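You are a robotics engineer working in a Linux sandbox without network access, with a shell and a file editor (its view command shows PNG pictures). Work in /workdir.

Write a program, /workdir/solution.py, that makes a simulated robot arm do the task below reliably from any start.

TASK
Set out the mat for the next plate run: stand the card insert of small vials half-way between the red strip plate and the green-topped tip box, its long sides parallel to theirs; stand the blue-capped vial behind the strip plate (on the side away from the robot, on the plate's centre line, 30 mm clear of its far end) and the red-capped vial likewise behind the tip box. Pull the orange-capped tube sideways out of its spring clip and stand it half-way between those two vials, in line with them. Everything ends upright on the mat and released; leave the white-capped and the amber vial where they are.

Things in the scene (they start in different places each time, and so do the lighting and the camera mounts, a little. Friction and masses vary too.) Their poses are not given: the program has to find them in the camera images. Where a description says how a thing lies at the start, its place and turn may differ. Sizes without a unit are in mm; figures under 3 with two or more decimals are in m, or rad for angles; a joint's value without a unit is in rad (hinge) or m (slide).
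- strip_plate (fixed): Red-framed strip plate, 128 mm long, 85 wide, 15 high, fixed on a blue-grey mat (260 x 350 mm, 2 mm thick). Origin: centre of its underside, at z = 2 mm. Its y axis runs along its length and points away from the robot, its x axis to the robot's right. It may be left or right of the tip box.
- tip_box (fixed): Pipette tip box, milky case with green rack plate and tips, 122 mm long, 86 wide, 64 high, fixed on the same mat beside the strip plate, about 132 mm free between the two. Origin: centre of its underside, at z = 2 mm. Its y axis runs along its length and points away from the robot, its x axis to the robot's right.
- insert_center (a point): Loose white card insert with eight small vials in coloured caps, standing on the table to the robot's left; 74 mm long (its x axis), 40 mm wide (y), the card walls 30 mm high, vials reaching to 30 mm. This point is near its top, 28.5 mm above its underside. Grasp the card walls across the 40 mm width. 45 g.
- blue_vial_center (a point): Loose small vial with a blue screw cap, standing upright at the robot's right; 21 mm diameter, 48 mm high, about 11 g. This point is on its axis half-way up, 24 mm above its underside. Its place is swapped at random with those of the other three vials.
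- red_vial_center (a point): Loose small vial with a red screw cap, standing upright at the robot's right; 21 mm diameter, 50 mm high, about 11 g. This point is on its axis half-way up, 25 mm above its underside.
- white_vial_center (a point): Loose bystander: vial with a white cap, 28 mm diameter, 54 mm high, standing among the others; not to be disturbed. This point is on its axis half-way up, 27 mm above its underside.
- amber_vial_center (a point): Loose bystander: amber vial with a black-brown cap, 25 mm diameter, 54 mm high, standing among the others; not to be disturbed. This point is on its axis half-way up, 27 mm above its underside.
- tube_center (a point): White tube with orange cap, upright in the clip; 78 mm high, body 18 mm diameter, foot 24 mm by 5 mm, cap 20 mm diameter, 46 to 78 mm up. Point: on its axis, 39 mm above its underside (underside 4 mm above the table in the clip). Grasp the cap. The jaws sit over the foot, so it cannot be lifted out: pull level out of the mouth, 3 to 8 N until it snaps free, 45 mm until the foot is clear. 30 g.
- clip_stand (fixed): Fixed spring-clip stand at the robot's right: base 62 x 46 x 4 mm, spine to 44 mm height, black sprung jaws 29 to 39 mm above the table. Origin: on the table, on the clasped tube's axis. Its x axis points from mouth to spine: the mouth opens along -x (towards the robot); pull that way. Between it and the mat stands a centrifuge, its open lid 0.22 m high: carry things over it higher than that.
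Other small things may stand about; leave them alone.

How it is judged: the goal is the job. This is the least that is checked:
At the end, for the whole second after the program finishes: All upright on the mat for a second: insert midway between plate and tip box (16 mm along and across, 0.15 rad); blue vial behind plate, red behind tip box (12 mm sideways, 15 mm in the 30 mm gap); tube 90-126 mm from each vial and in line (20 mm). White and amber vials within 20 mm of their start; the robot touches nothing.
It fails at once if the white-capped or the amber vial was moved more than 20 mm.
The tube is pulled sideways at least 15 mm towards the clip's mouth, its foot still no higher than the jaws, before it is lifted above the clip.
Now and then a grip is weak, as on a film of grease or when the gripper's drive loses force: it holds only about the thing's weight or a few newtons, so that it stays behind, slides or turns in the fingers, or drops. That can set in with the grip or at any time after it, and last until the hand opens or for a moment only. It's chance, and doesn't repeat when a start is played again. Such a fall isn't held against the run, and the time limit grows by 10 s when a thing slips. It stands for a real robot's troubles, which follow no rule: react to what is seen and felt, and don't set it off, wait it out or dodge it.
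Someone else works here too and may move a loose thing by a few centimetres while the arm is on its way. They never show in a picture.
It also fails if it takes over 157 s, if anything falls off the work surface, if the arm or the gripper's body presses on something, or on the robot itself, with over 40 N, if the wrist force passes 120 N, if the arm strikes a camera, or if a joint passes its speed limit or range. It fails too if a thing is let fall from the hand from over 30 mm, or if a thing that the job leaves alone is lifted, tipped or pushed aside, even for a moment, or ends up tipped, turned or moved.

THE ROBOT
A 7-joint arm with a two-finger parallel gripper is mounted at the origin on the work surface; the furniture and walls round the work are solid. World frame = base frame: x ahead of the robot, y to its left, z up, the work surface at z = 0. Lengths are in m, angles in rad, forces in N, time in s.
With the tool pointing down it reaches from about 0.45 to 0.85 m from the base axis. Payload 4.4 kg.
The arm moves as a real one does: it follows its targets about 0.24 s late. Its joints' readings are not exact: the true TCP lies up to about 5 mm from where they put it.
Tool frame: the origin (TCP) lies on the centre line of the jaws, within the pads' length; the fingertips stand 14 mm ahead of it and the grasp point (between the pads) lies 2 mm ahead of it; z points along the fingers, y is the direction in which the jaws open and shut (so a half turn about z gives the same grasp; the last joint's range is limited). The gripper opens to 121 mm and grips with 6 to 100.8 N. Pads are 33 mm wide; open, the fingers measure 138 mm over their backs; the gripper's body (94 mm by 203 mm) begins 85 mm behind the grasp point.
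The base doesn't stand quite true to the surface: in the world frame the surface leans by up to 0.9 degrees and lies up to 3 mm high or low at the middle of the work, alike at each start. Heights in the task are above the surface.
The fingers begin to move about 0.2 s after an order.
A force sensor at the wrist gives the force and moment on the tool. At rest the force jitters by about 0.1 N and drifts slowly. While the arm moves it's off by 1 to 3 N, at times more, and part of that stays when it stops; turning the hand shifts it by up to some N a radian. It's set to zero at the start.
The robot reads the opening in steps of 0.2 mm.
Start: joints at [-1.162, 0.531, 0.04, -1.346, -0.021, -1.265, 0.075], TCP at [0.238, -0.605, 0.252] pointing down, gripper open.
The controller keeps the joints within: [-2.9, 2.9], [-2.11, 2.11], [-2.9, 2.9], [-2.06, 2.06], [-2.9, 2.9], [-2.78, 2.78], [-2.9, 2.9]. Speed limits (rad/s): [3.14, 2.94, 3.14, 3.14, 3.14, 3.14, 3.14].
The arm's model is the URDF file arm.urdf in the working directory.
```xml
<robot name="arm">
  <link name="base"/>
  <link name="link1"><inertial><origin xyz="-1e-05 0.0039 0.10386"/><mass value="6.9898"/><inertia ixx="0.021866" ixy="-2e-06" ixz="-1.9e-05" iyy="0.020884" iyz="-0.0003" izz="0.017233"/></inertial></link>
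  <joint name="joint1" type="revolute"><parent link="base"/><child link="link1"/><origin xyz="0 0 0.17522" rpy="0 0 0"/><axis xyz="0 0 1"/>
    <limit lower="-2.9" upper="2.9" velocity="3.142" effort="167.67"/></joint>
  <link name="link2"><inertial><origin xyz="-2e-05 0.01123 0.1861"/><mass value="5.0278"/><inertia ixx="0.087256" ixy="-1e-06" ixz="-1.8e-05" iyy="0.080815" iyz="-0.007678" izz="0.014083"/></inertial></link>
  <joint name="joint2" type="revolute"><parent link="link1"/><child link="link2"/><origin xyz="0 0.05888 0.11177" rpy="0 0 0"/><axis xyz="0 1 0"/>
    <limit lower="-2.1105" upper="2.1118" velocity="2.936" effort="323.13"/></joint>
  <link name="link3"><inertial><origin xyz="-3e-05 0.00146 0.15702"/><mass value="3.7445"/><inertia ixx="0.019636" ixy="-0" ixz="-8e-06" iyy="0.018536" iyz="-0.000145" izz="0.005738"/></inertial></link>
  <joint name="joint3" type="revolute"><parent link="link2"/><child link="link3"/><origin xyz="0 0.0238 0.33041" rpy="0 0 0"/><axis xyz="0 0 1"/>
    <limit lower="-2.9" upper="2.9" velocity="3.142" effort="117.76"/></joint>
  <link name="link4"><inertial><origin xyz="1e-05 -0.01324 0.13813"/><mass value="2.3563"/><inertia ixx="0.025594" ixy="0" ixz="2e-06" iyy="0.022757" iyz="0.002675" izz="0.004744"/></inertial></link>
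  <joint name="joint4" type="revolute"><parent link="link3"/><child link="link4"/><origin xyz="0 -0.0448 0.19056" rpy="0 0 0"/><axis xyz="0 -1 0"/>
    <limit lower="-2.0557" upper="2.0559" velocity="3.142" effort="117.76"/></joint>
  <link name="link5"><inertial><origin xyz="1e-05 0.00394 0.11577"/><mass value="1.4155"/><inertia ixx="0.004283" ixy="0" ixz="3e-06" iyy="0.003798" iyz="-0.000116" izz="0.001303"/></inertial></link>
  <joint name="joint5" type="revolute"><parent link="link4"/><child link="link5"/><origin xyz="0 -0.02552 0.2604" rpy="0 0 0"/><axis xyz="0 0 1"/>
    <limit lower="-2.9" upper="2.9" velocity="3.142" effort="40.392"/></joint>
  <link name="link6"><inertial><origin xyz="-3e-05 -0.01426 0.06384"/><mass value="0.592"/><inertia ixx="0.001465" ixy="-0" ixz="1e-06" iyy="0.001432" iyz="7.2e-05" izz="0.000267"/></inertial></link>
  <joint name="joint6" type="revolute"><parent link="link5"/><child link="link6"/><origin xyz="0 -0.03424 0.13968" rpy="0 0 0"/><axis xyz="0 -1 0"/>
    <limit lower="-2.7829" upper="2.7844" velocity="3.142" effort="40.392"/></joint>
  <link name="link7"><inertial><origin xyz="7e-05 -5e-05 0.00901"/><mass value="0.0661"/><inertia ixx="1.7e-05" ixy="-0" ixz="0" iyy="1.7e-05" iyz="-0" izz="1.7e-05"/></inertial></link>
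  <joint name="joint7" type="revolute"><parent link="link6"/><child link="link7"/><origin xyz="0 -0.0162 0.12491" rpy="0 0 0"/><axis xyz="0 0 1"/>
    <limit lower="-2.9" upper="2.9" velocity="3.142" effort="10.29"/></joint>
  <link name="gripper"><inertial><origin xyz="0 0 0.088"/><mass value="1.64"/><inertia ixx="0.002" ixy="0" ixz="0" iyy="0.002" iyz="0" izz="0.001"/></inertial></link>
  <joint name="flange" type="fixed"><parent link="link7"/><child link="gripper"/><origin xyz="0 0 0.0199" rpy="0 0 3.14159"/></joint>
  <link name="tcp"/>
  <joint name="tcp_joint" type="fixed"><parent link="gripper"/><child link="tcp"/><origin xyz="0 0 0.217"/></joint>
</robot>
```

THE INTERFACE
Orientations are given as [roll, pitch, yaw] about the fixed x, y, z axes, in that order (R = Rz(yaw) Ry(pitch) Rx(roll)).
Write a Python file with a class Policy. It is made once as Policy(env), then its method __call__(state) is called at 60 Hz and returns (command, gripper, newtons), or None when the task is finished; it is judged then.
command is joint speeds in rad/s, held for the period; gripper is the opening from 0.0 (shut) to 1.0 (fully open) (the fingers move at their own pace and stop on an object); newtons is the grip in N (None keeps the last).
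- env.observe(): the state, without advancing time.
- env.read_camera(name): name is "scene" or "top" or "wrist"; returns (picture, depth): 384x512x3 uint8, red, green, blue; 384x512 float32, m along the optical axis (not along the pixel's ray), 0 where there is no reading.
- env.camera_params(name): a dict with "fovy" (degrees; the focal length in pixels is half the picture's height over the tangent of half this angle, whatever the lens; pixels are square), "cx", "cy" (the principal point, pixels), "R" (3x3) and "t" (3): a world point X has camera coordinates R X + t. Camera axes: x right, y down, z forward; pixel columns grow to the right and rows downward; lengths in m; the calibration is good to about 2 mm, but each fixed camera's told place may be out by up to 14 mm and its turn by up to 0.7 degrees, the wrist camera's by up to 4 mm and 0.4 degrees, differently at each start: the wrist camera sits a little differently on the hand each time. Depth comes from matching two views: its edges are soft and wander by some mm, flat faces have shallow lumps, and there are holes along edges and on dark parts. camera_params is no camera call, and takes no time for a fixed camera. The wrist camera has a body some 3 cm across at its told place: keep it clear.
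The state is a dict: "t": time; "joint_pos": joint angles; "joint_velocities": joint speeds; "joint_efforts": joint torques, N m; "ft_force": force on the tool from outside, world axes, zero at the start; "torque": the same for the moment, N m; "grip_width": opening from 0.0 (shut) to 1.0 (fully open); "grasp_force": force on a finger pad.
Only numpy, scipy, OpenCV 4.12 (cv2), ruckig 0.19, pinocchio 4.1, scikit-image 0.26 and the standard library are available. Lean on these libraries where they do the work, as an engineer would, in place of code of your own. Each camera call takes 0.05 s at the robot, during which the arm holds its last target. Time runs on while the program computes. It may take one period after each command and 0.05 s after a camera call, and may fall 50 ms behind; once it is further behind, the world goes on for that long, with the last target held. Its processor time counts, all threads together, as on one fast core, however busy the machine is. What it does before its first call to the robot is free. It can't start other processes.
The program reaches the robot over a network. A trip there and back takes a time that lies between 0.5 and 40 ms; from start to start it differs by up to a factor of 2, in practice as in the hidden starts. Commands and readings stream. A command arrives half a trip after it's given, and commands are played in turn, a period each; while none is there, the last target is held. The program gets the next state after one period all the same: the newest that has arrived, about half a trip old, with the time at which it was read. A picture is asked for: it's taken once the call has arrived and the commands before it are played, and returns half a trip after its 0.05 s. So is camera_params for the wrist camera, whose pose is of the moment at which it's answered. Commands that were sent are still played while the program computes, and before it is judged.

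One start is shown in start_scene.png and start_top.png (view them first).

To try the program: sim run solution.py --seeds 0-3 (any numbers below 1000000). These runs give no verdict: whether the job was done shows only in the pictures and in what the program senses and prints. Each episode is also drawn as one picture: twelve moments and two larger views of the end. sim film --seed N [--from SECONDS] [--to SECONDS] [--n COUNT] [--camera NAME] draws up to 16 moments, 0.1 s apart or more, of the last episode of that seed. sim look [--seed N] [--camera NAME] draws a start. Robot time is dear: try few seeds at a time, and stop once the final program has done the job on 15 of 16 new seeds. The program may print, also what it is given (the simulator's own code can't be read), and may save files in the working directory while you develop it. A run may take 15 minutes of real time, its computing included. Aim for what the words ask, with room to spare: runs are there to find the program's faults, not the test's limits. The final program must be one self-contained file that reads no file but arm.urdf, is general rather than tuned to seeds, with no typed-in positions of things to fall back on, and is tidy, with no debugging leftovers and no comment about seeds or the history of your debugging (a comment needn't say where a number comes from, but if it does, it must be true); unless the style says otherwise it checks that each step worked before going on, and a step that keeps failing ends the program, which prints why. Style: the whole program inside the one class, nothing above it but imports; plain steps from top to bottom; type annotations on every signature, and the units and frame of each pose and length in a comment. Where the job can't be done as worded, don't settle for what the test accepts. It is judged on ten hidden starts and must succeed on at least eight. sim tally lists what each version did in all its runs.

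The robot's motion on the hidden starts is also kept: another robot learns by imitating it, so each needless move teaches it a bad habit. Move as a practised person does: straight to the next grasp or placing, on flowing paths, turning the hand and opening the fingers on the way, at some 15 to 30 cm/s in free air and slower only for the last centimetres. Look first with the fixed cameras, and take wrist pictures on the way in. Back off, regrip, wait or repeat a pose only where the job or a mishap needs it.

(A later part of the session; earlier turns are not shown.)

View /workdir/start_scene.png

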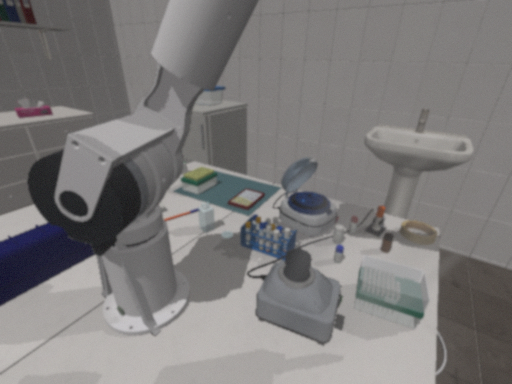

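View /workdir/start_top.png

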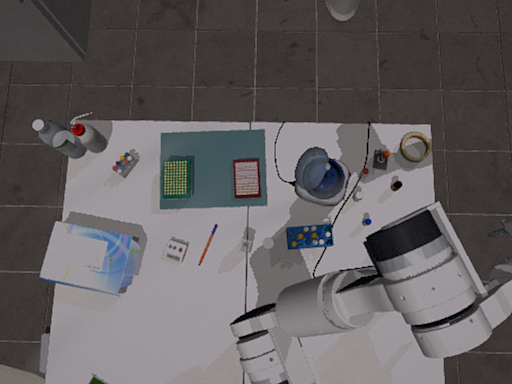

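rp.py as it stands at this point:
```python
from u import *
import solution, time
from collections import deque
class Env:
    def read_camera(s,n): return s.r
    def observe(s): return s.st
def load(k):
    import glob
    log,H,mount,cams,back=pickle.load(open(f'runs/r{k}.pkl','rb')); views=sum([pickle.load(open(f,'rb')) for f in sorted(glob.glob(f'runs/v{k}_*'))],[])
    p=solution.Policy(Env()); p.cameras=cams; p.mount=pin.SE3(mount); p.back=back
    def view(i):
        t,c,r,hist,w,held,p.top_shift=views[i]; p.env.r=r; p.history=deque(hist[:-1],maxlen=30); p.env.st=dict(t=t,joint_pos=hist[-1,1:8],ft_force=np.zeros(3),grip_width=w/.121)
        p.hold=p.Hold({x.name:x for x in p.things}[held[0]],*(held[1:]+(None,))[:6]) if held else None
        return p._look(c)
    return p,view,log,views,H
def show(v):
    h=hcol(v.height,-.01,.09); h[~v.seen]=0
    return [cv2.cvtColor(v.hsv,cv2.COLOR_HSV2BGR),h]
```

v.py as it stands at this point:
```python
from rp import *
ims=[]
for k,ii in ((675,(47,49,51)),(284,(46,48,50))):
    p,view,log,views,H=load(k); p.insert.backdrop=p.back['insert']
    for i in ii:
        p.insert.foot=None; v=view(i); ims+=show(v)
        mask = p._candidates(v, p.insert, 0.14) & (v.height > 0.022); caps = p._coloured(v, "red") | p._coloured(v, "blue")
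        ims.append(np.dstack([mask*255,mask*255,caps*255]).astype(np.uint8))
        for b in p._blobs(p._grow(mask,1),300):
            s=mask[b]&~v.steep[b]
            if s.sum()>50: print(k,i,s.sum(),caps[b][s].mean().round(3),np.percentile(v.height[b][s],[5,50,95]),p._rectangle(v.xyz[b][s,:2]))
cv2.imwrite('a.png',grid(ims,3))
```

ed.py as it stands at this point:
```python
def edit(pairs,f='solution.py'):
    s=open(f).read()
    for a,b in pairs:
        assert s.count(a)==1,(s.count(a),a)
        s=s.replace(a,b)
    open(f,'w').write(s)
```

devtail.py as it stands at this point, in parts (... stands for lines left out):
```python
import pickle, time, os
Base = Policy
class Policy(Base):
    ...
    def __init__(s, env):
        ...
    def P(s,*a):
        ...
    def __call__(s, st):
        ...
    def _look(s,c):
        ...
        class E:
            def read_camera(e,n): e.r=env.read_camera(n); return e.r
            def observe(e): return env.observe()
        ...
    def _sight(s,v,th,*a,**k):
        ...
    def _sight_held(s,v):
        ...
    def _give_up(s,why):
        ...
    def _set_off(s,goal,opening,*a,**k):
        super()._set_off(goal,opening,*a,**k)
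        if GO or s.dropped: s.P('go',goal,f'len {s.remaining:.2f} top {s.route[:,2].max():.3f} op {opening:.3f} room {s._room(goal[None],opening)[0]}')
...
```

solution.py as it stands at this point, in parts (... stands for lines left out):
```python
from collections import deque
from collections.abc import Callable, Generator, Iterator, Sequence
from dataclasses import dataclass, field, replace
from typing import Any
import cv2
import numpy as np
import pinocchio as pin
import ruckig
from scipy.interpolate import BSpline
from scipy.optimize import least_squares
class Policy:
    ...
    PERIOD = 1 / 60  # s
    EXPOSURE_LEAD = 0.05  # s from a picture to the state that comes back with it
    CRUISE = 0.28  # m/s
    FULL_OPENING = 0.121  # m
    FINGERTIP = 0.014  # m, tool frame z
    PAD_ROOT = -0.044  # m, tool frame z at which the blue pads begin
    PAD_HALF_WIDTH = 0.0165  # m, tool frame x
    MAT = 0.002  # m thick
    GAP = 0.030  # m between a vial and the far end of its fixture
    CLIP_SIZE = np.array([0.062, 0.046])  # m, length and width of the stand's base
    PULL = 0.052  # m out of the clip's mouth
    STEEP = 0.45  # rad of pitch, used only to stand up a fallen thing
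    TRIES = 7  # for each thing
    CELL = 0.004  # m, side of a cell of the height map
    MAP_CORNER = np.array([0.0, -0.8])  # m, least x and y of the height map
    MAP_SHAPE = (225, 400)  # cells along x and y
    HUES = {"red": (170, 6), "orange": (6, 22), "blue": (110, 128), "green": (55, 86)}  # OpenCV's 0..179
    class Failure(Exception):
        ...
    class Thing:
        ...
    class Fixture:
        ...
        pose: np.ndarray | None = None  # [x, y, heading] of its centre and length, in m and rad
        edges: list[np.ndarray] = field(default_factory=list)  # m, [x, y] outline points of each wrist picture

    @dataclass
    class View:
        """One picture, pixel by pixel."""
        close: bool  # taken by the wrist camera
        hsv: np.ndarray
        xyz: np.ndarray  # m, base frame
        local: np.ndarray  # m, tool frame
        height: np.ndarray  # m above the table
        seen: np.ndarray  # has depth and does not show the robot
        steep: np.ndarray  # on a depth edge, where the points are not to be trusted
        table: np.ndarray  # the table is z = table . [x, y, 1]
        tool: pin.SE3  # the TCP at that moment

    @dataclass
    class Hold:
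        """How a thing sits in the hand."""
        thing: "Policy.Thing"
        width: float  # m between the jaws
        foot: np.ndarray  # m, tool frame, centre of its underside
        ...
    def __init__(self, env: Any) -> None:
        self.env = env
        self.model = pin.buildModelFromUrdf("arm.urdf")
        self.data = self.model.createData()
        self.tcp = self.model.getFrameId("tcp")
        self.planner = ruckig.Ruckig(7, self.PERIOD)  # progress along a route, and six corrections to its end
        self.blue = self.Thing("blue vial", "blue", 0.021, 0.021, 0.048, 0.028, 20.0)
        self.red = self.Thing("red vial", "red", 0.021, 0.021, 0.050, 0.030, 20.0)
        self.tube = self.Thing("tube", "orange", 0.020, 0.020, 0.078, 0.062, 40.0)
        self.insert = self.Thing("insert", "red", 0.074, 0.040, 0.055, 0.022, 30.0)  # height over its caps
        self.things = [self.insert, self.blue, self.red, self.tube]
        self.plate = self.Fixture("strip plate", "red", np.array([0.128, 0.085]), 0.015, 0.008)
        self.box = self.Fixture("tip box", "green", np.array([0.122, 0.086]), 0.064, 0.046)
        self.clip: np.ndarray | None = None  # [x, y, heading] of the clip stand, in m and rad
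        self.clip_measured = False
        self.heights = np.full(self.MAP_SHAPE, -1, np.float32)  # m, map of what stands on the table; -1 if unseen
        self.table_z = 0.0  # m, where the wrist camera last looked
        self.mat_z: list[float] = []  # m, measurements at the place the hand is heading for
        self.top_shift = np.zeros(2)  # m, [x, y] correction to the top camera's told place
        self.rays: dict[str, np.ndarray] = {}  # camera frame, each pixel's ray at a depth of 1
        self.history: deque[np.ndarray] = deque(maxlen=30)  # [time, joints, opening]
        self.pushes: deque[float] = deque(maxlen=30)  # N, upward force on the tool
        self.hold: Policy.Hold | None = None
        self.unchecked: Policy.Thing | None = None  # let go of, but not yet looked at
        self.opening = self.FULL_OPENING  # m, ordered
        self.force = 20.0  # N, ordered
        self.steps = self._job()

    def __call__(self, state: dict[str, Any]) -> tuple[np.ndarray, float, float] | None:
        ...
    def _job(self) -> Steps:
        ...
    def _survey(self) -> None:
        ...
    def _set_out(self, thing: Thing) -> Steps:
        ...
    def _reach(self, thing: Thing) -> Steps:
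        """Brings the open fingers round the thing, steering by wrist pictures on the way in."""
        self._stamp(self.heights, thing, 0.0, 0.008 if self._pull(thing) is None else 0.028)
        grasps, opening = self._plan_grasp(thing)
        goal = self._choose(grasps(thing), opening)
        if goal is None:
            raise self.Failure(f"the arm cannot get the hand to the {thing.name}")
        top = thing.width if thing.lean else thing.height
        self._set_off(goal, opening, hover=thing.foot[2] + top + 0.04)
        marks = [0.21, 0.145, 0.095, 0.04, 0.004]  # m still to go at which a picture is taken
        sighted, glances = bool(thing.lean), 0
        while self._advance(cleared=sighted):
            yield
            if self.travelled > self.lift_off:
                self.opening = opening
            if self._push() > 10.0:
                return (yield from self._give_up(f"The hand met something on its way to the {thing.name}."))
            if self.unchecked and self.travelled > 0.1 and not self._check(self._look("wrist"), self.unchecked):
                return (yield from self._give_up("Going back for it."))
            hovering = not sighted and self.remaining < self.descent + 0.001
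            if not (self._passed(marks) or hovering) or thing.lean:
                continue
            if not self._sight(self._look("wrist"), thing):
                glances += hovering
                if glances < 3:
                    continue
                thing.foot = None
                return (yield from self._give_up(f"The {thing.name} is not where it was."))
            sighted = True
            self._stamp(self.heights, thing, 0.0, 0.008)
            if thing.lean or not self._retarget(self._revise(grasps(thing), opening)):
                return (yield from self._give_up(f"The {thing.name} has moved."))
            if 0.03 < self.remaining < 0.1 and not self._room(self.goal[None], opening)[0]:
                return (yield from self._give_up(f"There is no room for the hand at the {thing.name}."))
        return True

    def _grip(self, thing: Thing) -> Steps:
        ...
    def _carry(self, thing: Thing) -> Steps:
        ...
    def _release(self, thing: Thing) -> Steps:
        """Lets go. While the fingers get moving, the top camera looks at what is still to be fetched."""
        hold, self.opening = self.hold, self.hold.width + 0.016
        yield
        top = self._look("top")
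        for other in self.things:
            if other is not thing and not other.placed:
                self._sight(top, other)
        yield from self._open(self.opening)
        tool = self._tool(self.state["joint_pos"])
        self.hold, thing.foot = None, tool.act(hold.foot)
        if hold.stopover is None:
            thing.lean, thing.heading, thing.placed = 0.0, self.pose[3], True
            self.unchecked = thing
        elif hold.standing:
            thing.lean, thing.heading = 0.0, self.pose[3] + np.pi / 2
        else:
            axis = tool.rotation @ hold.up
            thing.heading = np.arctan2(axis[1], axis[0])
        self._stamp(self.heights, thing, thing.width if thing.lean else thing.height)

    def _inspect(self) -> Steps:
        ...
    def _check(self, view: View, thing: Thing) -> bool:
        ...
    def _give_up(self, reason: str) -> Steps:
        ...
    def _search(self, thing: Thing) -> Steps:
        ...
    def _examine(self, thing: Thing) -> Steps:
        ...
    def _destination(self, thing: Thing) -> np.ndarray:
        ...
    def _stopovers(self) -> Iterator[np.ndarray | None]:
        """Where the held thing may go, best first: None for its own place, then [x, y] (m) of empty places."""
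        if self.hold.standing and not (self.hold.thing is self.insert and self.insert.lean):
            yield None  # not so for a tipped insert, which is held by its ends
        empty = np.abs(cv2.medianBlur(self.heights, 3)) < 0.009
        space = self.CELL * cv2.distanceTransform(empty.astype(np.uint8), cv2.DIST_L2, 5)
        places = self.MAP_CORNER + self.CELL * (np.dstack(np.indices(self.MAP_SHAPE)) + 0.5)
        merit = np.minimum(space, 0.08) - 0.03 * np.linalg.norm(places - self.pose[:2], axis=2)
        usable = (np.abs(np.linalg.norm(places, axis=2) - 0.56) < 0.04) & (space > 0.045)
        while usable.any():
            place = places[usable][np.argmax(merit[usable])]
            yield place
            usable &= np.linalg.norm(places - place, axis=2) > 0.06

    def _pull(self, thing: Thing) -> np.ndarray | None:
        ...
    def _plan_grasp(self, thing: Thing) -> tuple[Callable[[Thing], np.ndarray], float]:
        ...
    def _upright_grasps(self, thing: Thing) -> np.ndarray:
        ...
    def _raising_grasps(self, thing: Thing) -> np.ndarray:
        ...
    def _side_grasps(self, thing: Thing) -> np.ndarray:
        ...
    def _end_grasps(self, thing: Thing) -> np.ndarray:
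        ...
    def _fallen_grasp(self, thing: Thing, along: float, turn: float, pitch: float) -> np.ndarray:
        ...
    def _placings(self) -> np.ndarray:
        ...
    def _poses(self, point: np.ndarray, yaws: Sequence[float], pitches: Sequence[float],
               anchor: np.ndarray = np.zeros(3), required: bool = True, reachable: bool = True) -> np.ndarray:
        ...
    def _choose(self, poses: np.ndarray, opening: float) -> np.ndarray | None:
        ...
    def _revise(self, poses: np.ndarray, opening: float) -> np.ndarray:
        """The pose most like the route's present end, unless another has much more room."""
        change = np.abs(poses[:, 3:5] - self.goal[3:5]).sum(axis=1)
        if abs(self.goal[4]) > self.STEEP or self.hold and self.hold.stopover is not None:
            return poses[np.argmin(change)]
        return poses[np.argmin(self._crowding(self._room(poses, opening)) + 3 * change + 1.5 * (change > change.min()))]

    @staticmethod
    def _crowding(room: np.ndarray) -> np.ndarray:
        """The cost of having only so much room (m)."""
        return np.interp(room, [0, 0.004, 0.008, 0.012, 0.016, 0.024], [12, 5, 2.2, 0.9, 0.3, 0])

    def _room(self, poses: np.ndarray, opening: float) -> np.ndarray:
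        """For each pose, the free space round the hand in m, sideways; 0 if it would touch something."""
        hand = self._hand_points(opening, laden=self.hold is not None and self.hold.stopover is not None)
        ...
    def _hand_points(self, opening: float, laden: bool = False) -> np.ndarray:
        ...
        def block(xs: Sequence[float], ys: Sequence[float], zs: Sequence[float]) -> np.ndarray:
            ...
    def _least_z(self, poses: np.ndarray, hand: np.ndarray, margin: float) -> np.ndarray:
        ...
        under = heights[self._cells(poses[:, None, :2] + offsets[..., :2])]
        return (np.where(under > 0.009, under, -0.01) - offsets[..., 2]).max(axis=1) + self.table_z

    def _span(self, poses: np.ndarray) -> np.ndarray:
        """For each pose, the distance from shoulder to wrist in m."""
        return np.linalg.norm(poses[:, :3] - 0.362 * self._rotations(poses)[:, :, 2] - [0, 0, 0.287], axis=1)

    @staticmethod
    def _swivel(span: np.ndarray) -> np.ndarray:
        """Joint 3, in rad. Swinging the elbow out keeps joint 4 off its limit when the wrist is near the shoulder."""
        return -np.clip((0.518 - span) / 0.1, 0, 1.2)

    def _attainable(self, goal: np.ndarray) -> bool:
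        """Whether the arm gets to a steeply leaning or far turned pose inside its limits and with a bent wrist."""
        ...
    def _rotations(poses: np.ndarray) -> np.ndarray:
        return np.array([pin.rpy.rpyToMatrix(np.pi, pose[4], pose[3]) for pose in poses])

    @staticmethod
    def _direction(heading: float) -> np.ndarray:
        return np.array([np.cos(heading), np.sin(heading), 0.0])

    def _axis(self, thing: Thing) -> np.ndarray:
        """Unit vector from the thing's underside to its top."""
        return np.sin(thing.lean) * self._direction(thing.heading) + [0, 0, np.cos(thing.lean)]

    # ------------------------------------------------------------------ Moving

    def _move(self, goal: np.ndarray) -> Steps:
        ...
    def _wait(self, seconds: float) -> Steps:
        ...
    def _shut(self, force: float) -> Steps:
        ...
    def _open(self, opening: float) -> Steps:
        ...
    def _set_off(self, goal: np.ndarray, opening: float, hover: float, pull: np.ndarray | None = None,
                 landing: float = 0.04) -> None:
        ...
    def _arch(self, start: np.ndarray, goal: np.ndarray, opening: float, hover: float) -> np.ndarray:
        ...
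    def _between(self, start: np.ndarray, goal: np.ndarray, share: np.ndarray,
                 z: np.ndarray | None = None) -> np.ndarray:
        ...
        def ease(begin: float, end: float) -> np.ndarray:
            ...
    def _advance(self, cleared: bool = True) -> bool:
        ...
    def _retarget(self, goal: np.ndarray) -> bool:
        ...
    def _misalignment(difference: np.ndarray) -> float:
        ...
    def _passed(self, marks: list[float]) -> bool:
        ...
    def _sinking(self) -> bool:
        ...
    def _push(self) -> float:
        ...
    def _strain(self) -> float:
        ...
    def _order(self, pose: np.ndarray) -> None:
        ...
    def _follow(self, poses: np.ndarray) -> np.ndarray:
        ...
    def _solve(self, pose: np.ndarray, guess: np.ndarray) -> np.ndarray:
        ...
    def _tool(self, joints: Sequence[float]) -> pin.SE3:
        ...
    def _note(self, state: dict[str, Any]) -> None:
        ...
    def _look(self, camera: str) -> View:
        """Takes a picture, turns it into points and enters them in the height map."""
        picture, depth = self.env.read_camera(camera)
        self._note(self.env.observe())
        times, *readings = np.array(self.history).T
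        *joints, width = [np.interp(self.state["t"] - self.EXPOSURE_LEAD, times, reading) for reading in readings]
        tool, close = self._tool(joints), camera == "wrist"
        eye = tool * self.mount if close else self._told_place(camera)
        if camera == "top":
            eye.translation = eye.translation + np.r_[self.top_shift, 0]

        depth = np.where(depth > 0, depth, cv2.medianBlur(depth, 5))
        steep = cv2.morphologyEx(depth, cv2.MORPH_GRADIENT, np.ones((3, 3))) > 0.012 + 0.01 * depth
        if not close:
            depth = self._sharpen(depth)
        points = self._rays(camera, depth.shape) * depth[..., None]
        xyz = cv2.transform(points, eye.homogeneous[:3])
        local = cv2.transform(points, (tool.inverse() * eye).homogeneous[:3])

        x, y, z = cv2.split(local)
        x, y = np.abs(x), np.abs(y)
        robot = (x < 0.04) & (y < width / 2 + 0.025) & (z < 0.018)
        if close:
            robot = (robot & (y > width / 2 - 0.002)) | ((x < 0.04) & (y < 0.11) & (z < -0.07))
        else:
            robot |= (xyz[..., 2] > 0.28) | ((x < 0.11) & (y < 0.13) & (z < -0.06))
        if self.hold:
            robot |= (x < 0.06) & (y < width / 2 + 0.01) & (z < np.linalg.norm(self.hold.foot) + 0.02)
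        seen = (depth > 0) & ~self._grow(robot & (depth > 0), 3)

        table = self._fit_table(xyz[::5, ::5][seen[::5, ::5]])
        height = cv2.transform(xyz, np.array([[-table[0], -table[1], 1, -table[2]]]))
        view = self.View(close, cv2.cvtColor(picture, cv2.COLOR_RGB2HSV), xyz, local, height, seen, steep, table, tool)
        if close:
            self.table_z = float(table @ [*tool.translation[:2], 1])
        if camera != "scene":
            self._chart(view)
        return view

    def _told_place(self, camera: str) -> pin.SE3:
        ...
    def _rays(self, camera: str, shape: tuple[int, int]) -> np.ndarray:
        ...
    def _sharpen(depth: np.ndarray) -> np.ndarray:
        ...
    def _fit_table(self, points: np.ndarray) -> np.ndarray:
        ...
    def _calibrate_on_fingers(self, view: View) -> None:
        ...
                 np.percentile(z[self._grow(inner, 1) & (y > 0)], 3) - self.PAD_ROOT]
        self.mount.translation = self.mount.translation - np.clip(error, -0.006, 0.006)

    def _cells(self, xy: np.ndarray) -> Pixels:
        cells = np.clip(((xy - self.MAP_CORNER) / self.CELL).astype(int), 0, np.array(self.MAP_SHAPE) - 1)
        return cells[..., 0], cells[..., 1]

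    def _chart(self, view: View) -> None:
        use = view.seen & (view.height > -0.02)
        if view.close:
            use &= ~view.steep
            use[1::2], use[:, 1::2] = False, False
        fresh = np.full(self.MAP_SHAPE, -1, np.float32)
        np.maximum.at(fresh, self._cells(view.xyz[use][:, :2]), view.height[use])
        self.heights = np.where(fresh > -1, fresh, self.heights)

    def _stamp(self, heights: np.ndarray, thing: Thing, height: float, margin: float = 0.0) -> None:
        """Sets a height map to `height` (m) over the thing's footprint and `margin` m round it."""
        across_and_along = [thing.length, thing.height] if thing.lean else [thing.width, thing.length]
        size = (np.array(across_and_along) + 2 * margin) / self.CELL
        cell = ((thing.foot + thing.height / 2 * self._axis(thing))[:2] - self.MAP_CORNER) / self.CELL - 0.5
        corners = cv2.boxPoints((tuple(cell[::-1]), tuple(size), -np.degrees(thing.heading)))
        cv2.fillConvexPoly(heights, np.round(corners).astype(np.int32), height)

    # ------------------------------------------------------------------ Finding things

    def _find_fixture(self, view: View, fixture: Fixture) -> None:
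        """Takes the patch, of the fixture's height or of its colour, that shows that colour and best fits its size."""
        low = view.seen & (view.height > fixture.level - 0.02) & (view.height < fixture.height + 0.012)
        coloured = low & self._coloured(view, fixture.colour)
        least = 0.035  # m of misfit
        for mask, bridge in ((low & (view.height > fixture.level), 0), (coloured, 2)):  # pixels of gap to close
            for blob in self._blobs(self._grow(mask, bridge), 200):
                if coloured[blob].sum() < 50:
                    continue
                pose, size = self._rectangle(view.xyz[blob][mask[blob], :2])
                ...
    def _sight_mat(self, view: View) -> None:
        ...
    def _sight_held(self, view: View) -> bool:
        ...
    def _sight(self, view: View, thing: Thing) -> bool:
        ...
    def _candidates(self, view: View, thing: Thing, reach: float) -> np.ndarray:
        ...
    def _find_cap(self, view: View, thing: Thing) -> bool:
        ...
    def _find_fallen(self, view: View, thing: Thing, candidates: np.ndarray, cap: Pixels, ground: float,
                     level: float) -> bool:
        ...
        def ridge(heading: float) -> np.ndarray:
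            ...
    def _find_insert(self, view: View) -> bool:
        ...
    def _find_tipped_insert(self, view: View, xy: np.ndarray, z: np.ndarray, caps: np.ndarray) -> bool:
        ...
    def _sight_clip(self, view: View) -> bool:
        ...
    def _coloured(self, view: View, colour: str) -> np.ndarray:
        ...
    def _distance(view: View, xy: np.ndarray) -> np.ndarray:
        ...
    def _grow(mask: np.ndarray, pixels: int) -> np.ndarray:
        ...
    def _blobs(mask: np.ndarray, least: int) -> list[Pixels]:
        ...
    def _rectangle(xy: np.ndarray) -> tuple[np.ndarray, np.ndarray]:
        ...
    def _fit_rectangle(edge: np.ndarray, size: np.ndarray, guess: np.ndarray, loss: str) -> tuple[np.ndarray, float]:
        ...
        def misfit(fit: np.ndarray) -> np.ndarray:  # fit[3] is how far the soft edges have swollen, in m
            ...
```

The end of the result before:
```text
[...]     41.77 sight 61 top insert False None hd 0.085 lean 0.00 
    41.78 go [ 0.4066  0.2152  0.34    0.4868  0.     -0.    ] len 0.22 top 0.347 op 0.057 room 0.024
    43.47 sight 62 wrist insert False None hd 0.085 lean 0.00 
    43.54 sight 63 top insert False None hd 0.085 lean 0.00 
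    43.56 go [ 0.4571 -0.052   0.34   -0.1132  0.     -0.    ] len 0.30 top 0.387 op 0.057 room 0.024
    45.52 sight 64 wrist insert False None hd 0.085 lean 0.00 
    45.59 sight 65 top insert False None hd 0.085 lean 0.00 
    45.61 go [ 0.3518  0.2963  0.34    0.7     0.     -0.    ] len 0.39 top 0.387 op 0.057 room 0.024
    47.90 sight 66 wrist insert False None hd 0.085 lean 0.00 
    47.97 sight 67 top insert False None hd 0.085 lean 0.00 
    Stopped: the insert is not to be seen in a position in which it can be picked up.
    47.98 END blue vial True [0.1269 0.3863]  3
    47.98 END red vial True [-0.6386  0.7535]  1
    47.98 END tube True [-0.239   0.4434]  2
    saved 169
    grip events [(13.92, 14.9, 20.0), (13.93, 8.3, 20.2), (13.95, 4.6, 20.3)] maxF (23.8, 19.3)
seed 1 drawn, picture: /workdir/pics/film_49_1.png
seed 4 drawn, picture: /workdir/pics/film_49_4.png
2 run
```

```bash
cd /workdir; cat > v.py <<'E'
from rp import *
p,view,log,views,H=load(169); ims=[]
for l in log:
    if 16.3<l[0]['t']<22.4 and int(round(l[0]['t']*60))%9==0: print(round(l[0]['t'],2),l[1],fk(l[0]['joint_pos'])[:3,3],l[0]['ft_force'].round(0),round(l[0]['grip_width']*121,1),round(l[0]['grasp_force']))
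p.blue.backdrop=p.back['blue vial']
for i in range(19,36):
    v=view(i); print(i,views[i][:2],views[i][5] and views[i][5][2]); 
    if i in (23,24,25,29,31,32): ims+=show(v)
    if i>29: p.blue.foot=np.array([.568,.067,0]); print(p._sight(v,p.blue),p.blue.foot,p.blue.lean)
cv2.imwrite('a.png',grid(ims,4))
E
python3 v.py
```

View /workdir/a.png

```text
16.35 [ 0.3204 -0.3009  0.05   -0.2618  0.     -0.6728] [ 0.3223 -0.2994  0.081 ] [-1.  0. -1.] 41.0 0
16.5 [ 0.3205 -0.3009  0.0362 -0.2618  0.     -0.6716] [ 0.3213 -0.3003  0.0616] [ 0.  1. -1.] 41.0 0
16.8 [ 0.3205 -0.301   0.0255 -0.2618  0.     -0.6707] [ 0.3204 -0.3012  0.035 ] [ 0.  1. -0.] 41.0 0
16.95 [ 0.3205 -0.301   0.0251 -0.2618  0.     -0.6707] [ 0.3207 -0.3016  0.0295] [0. 1. 0.] 41.0 0
17.1 [ 0.3205 -0.301   0.0251 -0.2618  0.     -0.6707] [ 0.321  -0.3015  0.027 ] [ 0.  1. -0.] 41.0 0
17.25 [ 0.3205 -0.301   0.0251 -0.2618  0.     -0.6707] [ 0.3212 -0.3014  0.0262] [ 1.  1. -0.] 25.8 0
17.4 [ 0.3205 -0.301   0.0252 -0.2618  0.     -0.6707] [ 0.3212 -0.3015  0.026 ] [0. 2. 7.] 20.0 20
17.55 [ 0.3205 -0.301   0.031  -0.2618  0.     -0.6707] [ 0.3212 -0.3014  0.026 ] [0. 2. 7.] 20.0 20
17.7 [ 0.3205 -0.3009  0.0498 -0.2618  0.     -0.6707] [ 0.32   -0.3017  0.0282] [ 1.  2. -2.] 20.0 20
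17.85 [ 0.3216 -0.2993  0.0797 -0.2618  0.     -0.6706] [ 0.3196 -0.3011  0.0405] [ 1.  1. -1.] 20.0 20
18.0 [ 0.326  -0.2927  0.1166 -0.2616  0.     -0.6693] [ 0.321  -0.3     0.0635] [ 0.  1. -1.] 20.0 20
18.15 [ 0.3355 -0.2787  0.1536 -0.2601  0.     -0.661 ] [ 0.3246 -0.2958  0.0951] [ 1.  1. -1.] 20.0 20
18.3 [ 0.3505 -0.2563  0.185  -0.2552  0.     -0.6338] [ 0.3319 -0.2859  0.1306] [ 1.  2. -0.] 20.0 20
18.45 [ 0.37   -0.2273  0.2076 -0.245   0.     -0.5774] [ 0.3438 -0.2687  0.1639] [-0.  1.  1.] 20.0 20
18.6 [ 0.3919 -0.1946  0.2217 -0.2297  0.     -0.4923] [ 0.3602 -0.2444  0.191 ] [-1.  1.  1.] 20.0 20
18.75 [ 0.4149 -0.1603  0.2289 -0.2109  0.     -0.3882] [ 0.3799 -0.215   0.2102] [-0.  1.  3.] 20.0 20
18.9 [ 0.4383 -0.1256  0.2311 -0.191   0.     -0.2775] [ 0.4016 -0.1827  0.2222] [ 1. -0.  2.] 20.0 20
19.19 [ 0.4753 -0.071   0.2289 -0.1685  0.     -0.1207] [ 0.4412 -0.1208  0.2302] [-11.  -3.   8.] 20.0 20
19.21 [ 0.478  -0.0671  0.2287 -0.1681  0.     -0.1113] [ 0.4425 -0.1182  0.2302] [-10.  -4.   8.] 20.0 20
19.34 [ 0.4985 -0.0368  0.2243 -0.1602  0.     -0.0471] [ 0.4623 -0.0939  0.2316] [1. 1. 0.] 20.0 20
19.36 [ 0.501  -0.033   0.2232 -0.159   0.     -0.0408] [ 0.4649 -0.0899  0.2314] [ 0.  0. -0.] 20.0 20
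19.49 [ 0.5133 -0.0146  0.2163 -0.1544  0.     -0.0158] [ 0.485  -0.0599  0.2283] [0. 1. 0.] 20.0 20
19.51 [ 0.5157 -0.0109  0.2146 -0.1535  0.     -0.0123] [ 0.4873 -0.0563  0.2277] [2. 3. 0.] 20.0 20
19.64 [ 0.5339  0.0172  0.198  -0.1424  0.     -0.    ] [ 0.503  -0.0318  0.2219] [-2. -1.  2.] 20.0 20
19.66 [ 0.5361  0.0204  0.1955 -0.1417  0.      0.    ] [ 0.505  -0.0289  0.2209] [-2.  0.  1.] 20.0 20
19.79 [ 0.5513  0.0431  0.1712 -0.1411  0.      0.    ] [ 0.5221 -0.0038  0.2097] [ 3. -1.  1.] 20.0 20
19.81 [ 0.5529  0.0455  0.1677 -0.1411  0.      0.    ] [ 0.5243 -0.0006  0.2078] [ 3. -1.  1.] 20.0 20
19.94 [ 0.5599  0.0556  0.1491 -0.1422  0.      0.    ] [0.5396 0.0231 0.1896] [ 1.  2. -0.] 20.0 20
19.96 [ 0.561   0.0572  0.1452 -0.1422  0.      0.    ] [0.5411 0.0255 0.1873] [1. 2. 0.] 20.0 20
20.09 [ 0.5672  0.0665  0.1136 -0.1422  0.      0.    ] [0.5527 0.0425 0.1666] [-0.  2. -0.] 20.0 20
20.11 [ 0.5677  0.0672  0.1098 -0.1422  0.      0.    ] [0.554  0.0445 0.1636] [-0.  2.  0.] 20.0 20
20.25 [ 0.5692  0.0694  0.092  -0.1422  0.      0.    ] [0.5631 0.0577 0.1365] [ 2.  3. -0.] 20.0 20
20.4 [ 0.5697  0.0702  0.0676 -0.1422  0.      0.    ] [0.5681 0.0651 0.1109] [-0.  1. -1.] 20.0 20
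20.55 [ 0.5697  0.0702  0.0565 -0.1422  0.      0.    ] [0.5699 0.0683 0.0858] [ 0.  1. -1.] 20.0 20
20.7 [ 0.5697  0.0702  0.045  -0.1422  0.      0.    ] [0.5705 0.0694 0.0681] [2. 1. 1.] 20.0 20
20.85 [ 0.5697  0.0702  0.0379 -0.1422  0.      0.    ] [0.5706 0.0698 0.0544] [ 0.  1. -1.] 20.0 20
21.0 [ 0.5697  0.0702  0.0335 -0.1422  0.      0.    ] [0.5705 0.0701 0.0445] [ 1.  2. -0.] 20.0 20
21.15 [ 0.5697  0.0702  0.0316 -0.1422  0.      0.    ] [0.5705 0.0702 0.038 ] [ 1.  1. -1.] 20.0 20
21.3 [ 0.5697  0.0702  0.0315 -0.1422  0.      0.    ] [0.5705 0.0702 0.0344] [ 1.  1. -0.] 20.0 20
21.45 [ 0.5697  0.0702  0.0315 -0.1422  0.      0.    ] [0.5705 0.0703 0.0331] [-0.  1.  5.] 20.0 20
21.6 [ 0.5697  0.0702  0.0316 -0.1422  0.      0.    ] [0.5706 0.0703 0.0326] [0. 1. 0.] 30.2 0
21.75 [ 0.5697  0.0702  0.0373 -0.1422  0.      0.    ] [0.5704 0.0702 0.0322] [1. 1. 0.] 35.8 0
21.9 [ 0.5697  0.0702  0.0562 -0.1422  0.      0.    ] [0.5692 0.07   0.0341] [-1.  0. -1.] 36.0 0
22.05 [ 0.5697  0.0701  0.0861 -0.1422  0.      0.    ] [0.5694 0.07   0.0468] [ 1.  0. -1.] 36.0 0
22.2 [ 0.5696  0.067   0.1238 -0.1425  0.      0.    ] [0.5703 0.0702 0.0707] [ 1.  1. -0.] 36.0 0
22.35 [ 0.5694  0.0615  0.1494 -0.1448  0.      0.    ] [0.5709 0.0696 0.1024] [-0.  0.  2.] 39.5 0
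19 (15.375, 'wrist') None
20 (15.425, 'wrist') None
21 (15.4917, 'wrist') None
22 (15.9333, 'wrist') None
23 (16.2667, 'wrist') None
24 (16.6833, 'wrist') None
25 (19.075, 'wrist') [-0.0008 -0.      0.0289]
26 (19.475, 'wrist') [-0.0008 -0.      0.0289]
27 (19.8583, 'wrist') [-0.0008 -0.      0.0289]
28 (20.1667, 'wrist') [-0.0008 -0.      0.0289]
29 (20.4833, 'wrist') [-0.0008 -0.      0.0289]
30 (21.3667, 'top') [-0.0008 -0.      0.0289]
False [0.568 0.067 0.   ] 0.0
31 (22.3, 'wrist') None
True [0.5541 0.0774 0.0036] 0.0
32 (22.6583, 'wrist') None
True [0.5541 0.0777 0.0035] 0.0
33 (23.175, 'wrist') None
True [0.5527 0.0745 0.0035] 0.0
34 (23.4917, 'wrist') None
True [0.5538 0.077  0.0036] 0.0
35 (23.9167, 'wrist') None
True [0.5541 0.0775 0.0036] 0.0
```

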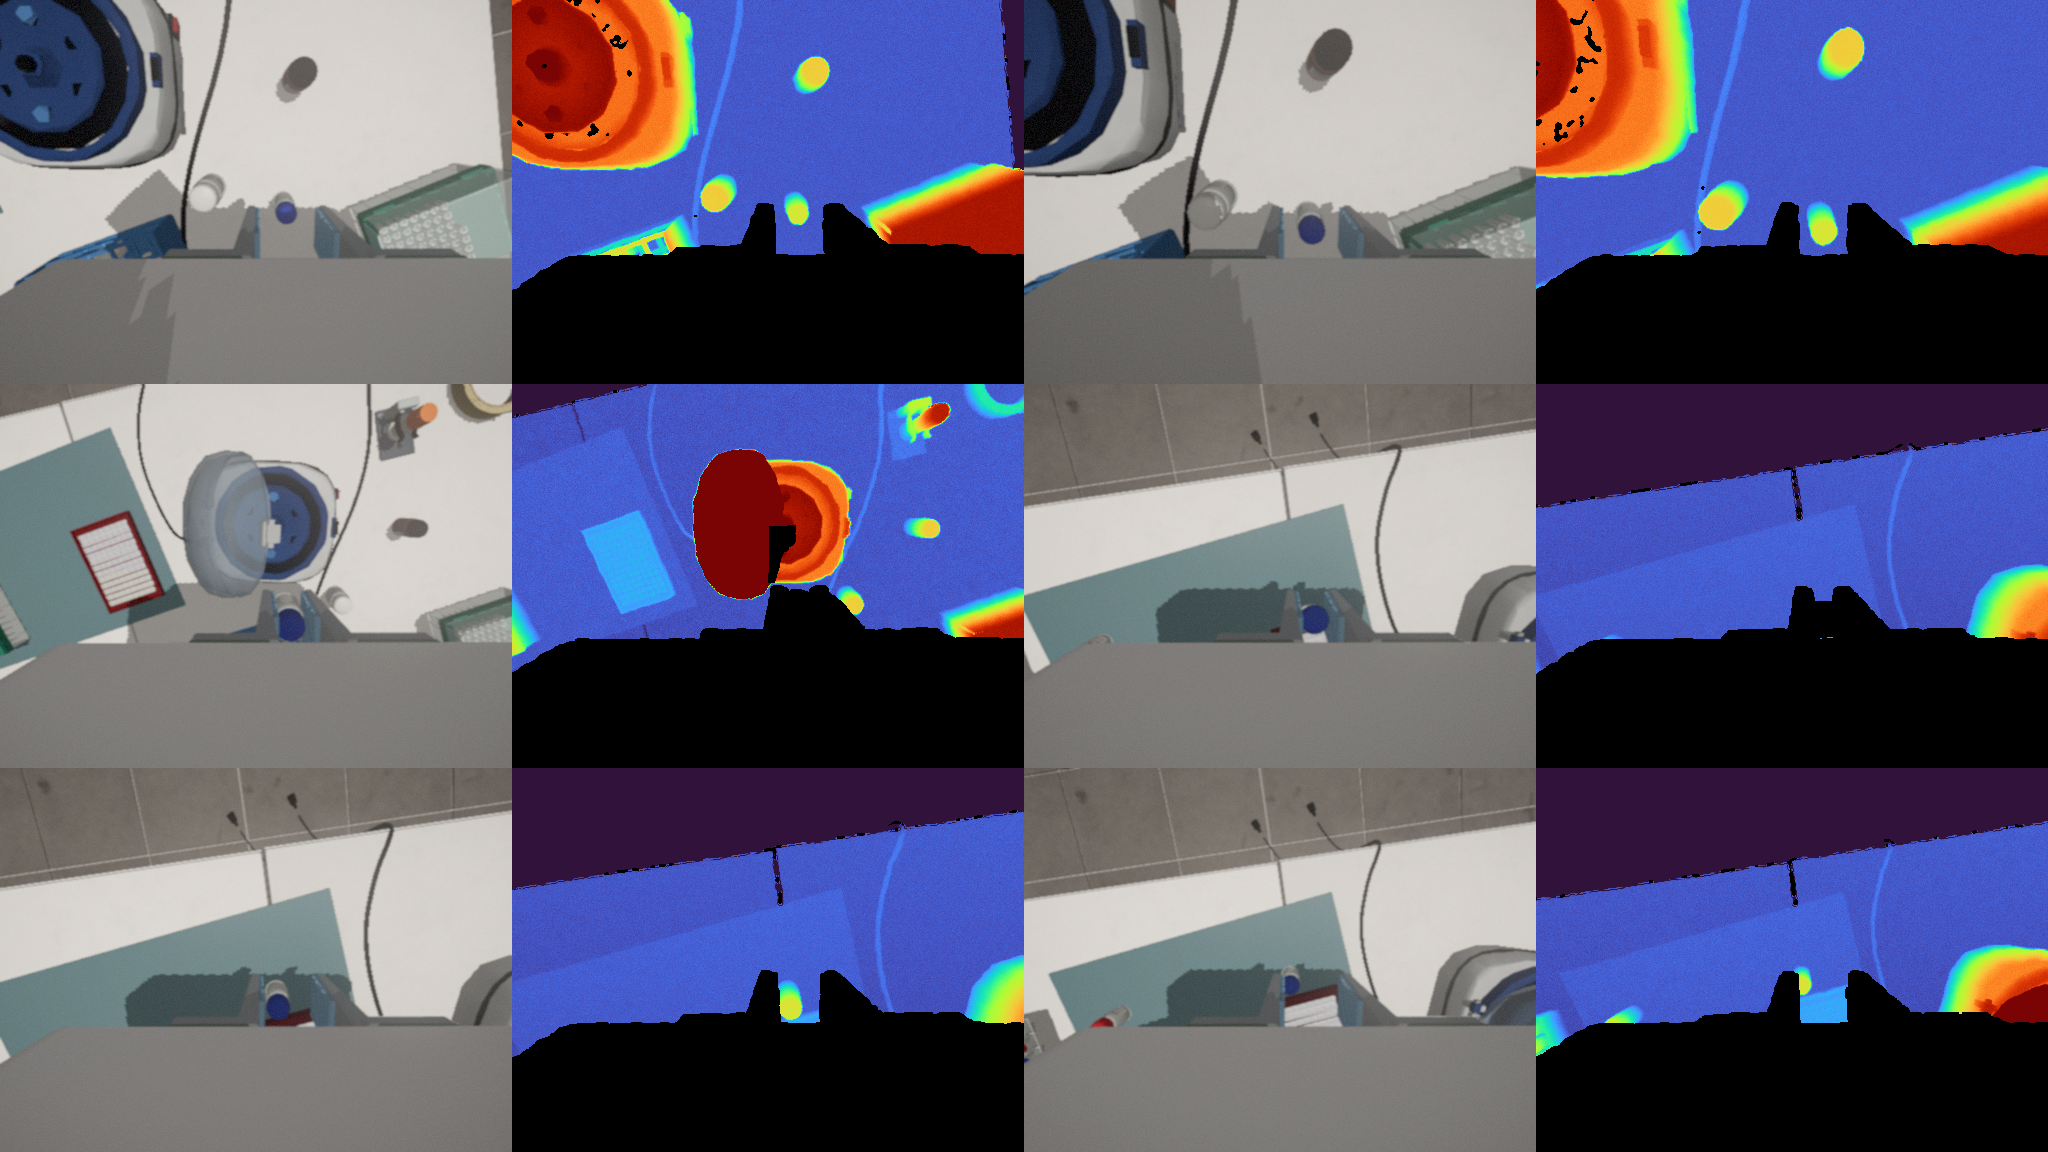

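```bash
cd /workdir; python3 - <<'E'
from ed import edit
s=open('solution.py').read()
def cut(a,b,new):
    global s
    assert s.count(a)==1 and s.count(b)==1,(a,b,s.count(a),s.count(b))
    s=s[:s.index(a)]+new+s[s.index(b):]
cut("    def _chart","    def _stamp",'''    def _chart(self, view: View) -> None:
        """Enters a view in the height map. A cell is lowered only if the camera has seen through its old top.

        Otherwise a look from below would wipe out what overhangs, like the centrifuge's lid.
        """
        use = view.seen & (view.height > -0.02)
        if view.close:
            use &= ~view.steep
            use[1::2], use[:, 1::2] = False, False
        fresh = np.full(self.MAP_SHAPE, -1, np.float32)
        np.maximum.at(fresh, self._cells(view.xyz[use][:, :2]), view.height[use])

        lowered = np.nonzero((fresh > -1) & (fresh < self.heights - 0.01))
        xy = self.MAP_CORNER + self.CELL * (np.column_stack(lowered) + 0.5)
        tops = np.c_[xy, self.heights[lowered] + xy @ view.table[:2] + view.table[2]]
        image = tops @ view.projection[:, :3].T + view.projection[:, 3]  # column and row times depth, depth
        pixels = np.round(image[:, 1::-1] / np.maximum(image[:, 2:], 1e-3)).astype(int)
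        inside = np.clip(pixels, 0, np.array(view.seen.shape) - 1)
        rows, columns = inside.T
        through = (pixels == inside).all(axis=1) & view.seen[rows, columns] & (view.depth[rows, columns] > image[:, 2])
        fresh[lowered] = np.where(through, fresh[lowered], -1)
        self.heights = np.where(fresh > -1, fresh, self.heights)

''')
cut("    def _rays","    @staticmethod\n    def _sharpen",'''    def _lens(self, camera: str, shape: tuple[int, int]) -> tuple[np.ndarray, np.ndarray]:
        """The camera matrix, and each pixel's ray at a depth of 1 in the camera's frame."""
        if camera not in self.lenses:
            told, (rows, columns) = self.cameras[camera], np.indices(shape)
            focal = shape[0] / 2 / np.tan(np.radians(told["fovy"]) / 2)
            matrix = np.array([[focal, 0, told["cx"]], [0, focal, told["cy"]], [0, 0, 1]])
            rays = np.dstack([columns, rows, np.ones(shape)]) @ np.linalg.inv(matrix).T
            self.lenses[camera] = matrix, rays.astype(np.float32)
        return self.lenses[camera]

''')
open('solution.py','w').write(s)
edit([
("        self.rays: dict[str, np.ndarray] = {}  # camera frame, each pixel's ray at a depth of 1\n","        self.lenses: dict[str, tuple[np.ndarray, np.ndarray]] = {}\n"),
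("        points = self._rays(camera, depth.shape) * depth[..., None]\n","        matrix, rays = self._lens(camera, depth.shape)\n        points = rays * depth[..., None]\n"),
("        view = self.View(close, cv2.cvtColor(picture, cv2.COLOR_RGB2HSV), xyz, local, height, seen, steep, table, tool)\n",
"        view = self.View(close, cv2.cvtColor(picture, cv2.COLOR_RGB2HSV), depth, xyz, local, height, seen, steep, table,\n                         matrix @ eye.inverse().homogeneous[:3])\n"),
("        hsv: np.ndarray\n","        hsv: np.ndarray\n        depth: np.ndarray  # m along the optical axis\n"),
("        tool: pin.SE3  # the TCP at that moment\n","        projection: np.ndarray  # 3 x 4, from the base frame to pixels\n"),
("""        top = thing.width if thing.lean else thing.height
        self._set_off(goal, opening, hover=thing.foot[2] + top + 0.04)
""","""        self._stamp(self.heights, thing, self._top(thing) - self.table_z, 0.004)  # the route has to clear it
        self._set_off(goal, opening, hover=self._top(thing) + 0.04)
        self._stamp(self.heights, thing, 0.0, 0.008)
"""),
("self._stamp(self.heights, thing, thing.width if thing.lean else thing.height)","self._stamp(self.heights, thing, self._top(thing) - self.table_z)"),
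("    def _axis(self","""    def _top(self, thing: Thing) -> float:
        \"\"\"z of the thing's highest point, in m.\"\"\"
        return float(thing.foot[2] + thing.height * np.cos(thing.lean) + thing.width / 2 * np.sin(thing.lean))

    def _axis(self"""),
("(space > 0.045)","(space > 0.045) & (places[..., 0] > 0.2)"),
])
edit([("        if GO or s.dropped:","        s.lid=max(getattr(s,'lid',0),0)\n        if GO or s.dropped:"),
("f'len {s.remaining:.2f}","f'lid {s.heights[100:145,150:195].max():.3f} len {s.remaining:.2f}")],'devtail.py')
E
cat > v.py <<'E'
from rp import *
p,view,log,views,H=load(169); ims=[]
for i in range(1,46):
    t=time.process_time(); v=view(i); dt=time.process_time()-t
    print(i,round(dt,3),round(float(p.heights[100:145,150:195].max()),3),(p.heights[100:145,150:195]>.17).sum(),end=' | ')
    if i in (1,24,45): ims.append(cv2.resize(hcol(p.heights,0,.22)[::-1,::-1][30:190,30:350],None,fx=4,fy=4,interpolation=0))
cv2.imwrite('a.png',grid(ims,1))
E
python3 v.py
```

View /workdir/a.png

```text
1 0.085 0.211 498 | 2 0.06 0.211 498 | 3 0.023 0.211 498 | 4 0.022 0.211 498 | 5 0.023 0.211 498 | 6 0.029 0.211 498 | 7 0.031 0.211 472 | 8 0.03 0.211 472 | 9 0.03 0.211 472 | 10 0.03 0.211 472 | 11 0.029 0.211 472 | 12 0.043 0.214 480 | 13 0.028 0.214 480 | 14 0.026 0.216 440 | 15 0.026 0.216 396 | 16 0.029 0.216 398 | 17 0.025 0.216 398 | 18 0.03 0.216 398 | 19 0.027 0.216 398 | 20 0.027 0.216 398 | 21 0.027 0.216 398 | 22 0.029 0.216 398 | 23 0.026 0.216 398 | 24 0.03 0.216 398 | 25 0.032 0.216 458 | 26 0.035 0.215 457 | 27 0.032 0.215 463 | 28 0.027 0.215 462 | 29 0.027 0.215 462 | 30 0.03 0.213 500 | 31 0.018 0.213 500 | 32 0.021 0.213 500 | 33 0.028 0.213 500 | 34 0.028 0.213 500 | 35 0.027 0.213 500 | 36 0.028 0.213 500 | 37 0.028 0.213 500 | 38 0.027 0.213 500 | 39 0.037 0.214 503 | 40 0.027 0.214 503 | 41 0.024 0.214 503 | 42 0.025 0.214 503 | 43 0.027 0.214 503 | 44 0.032 0.214 503 | 45 0.028 0.214 503 |
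```

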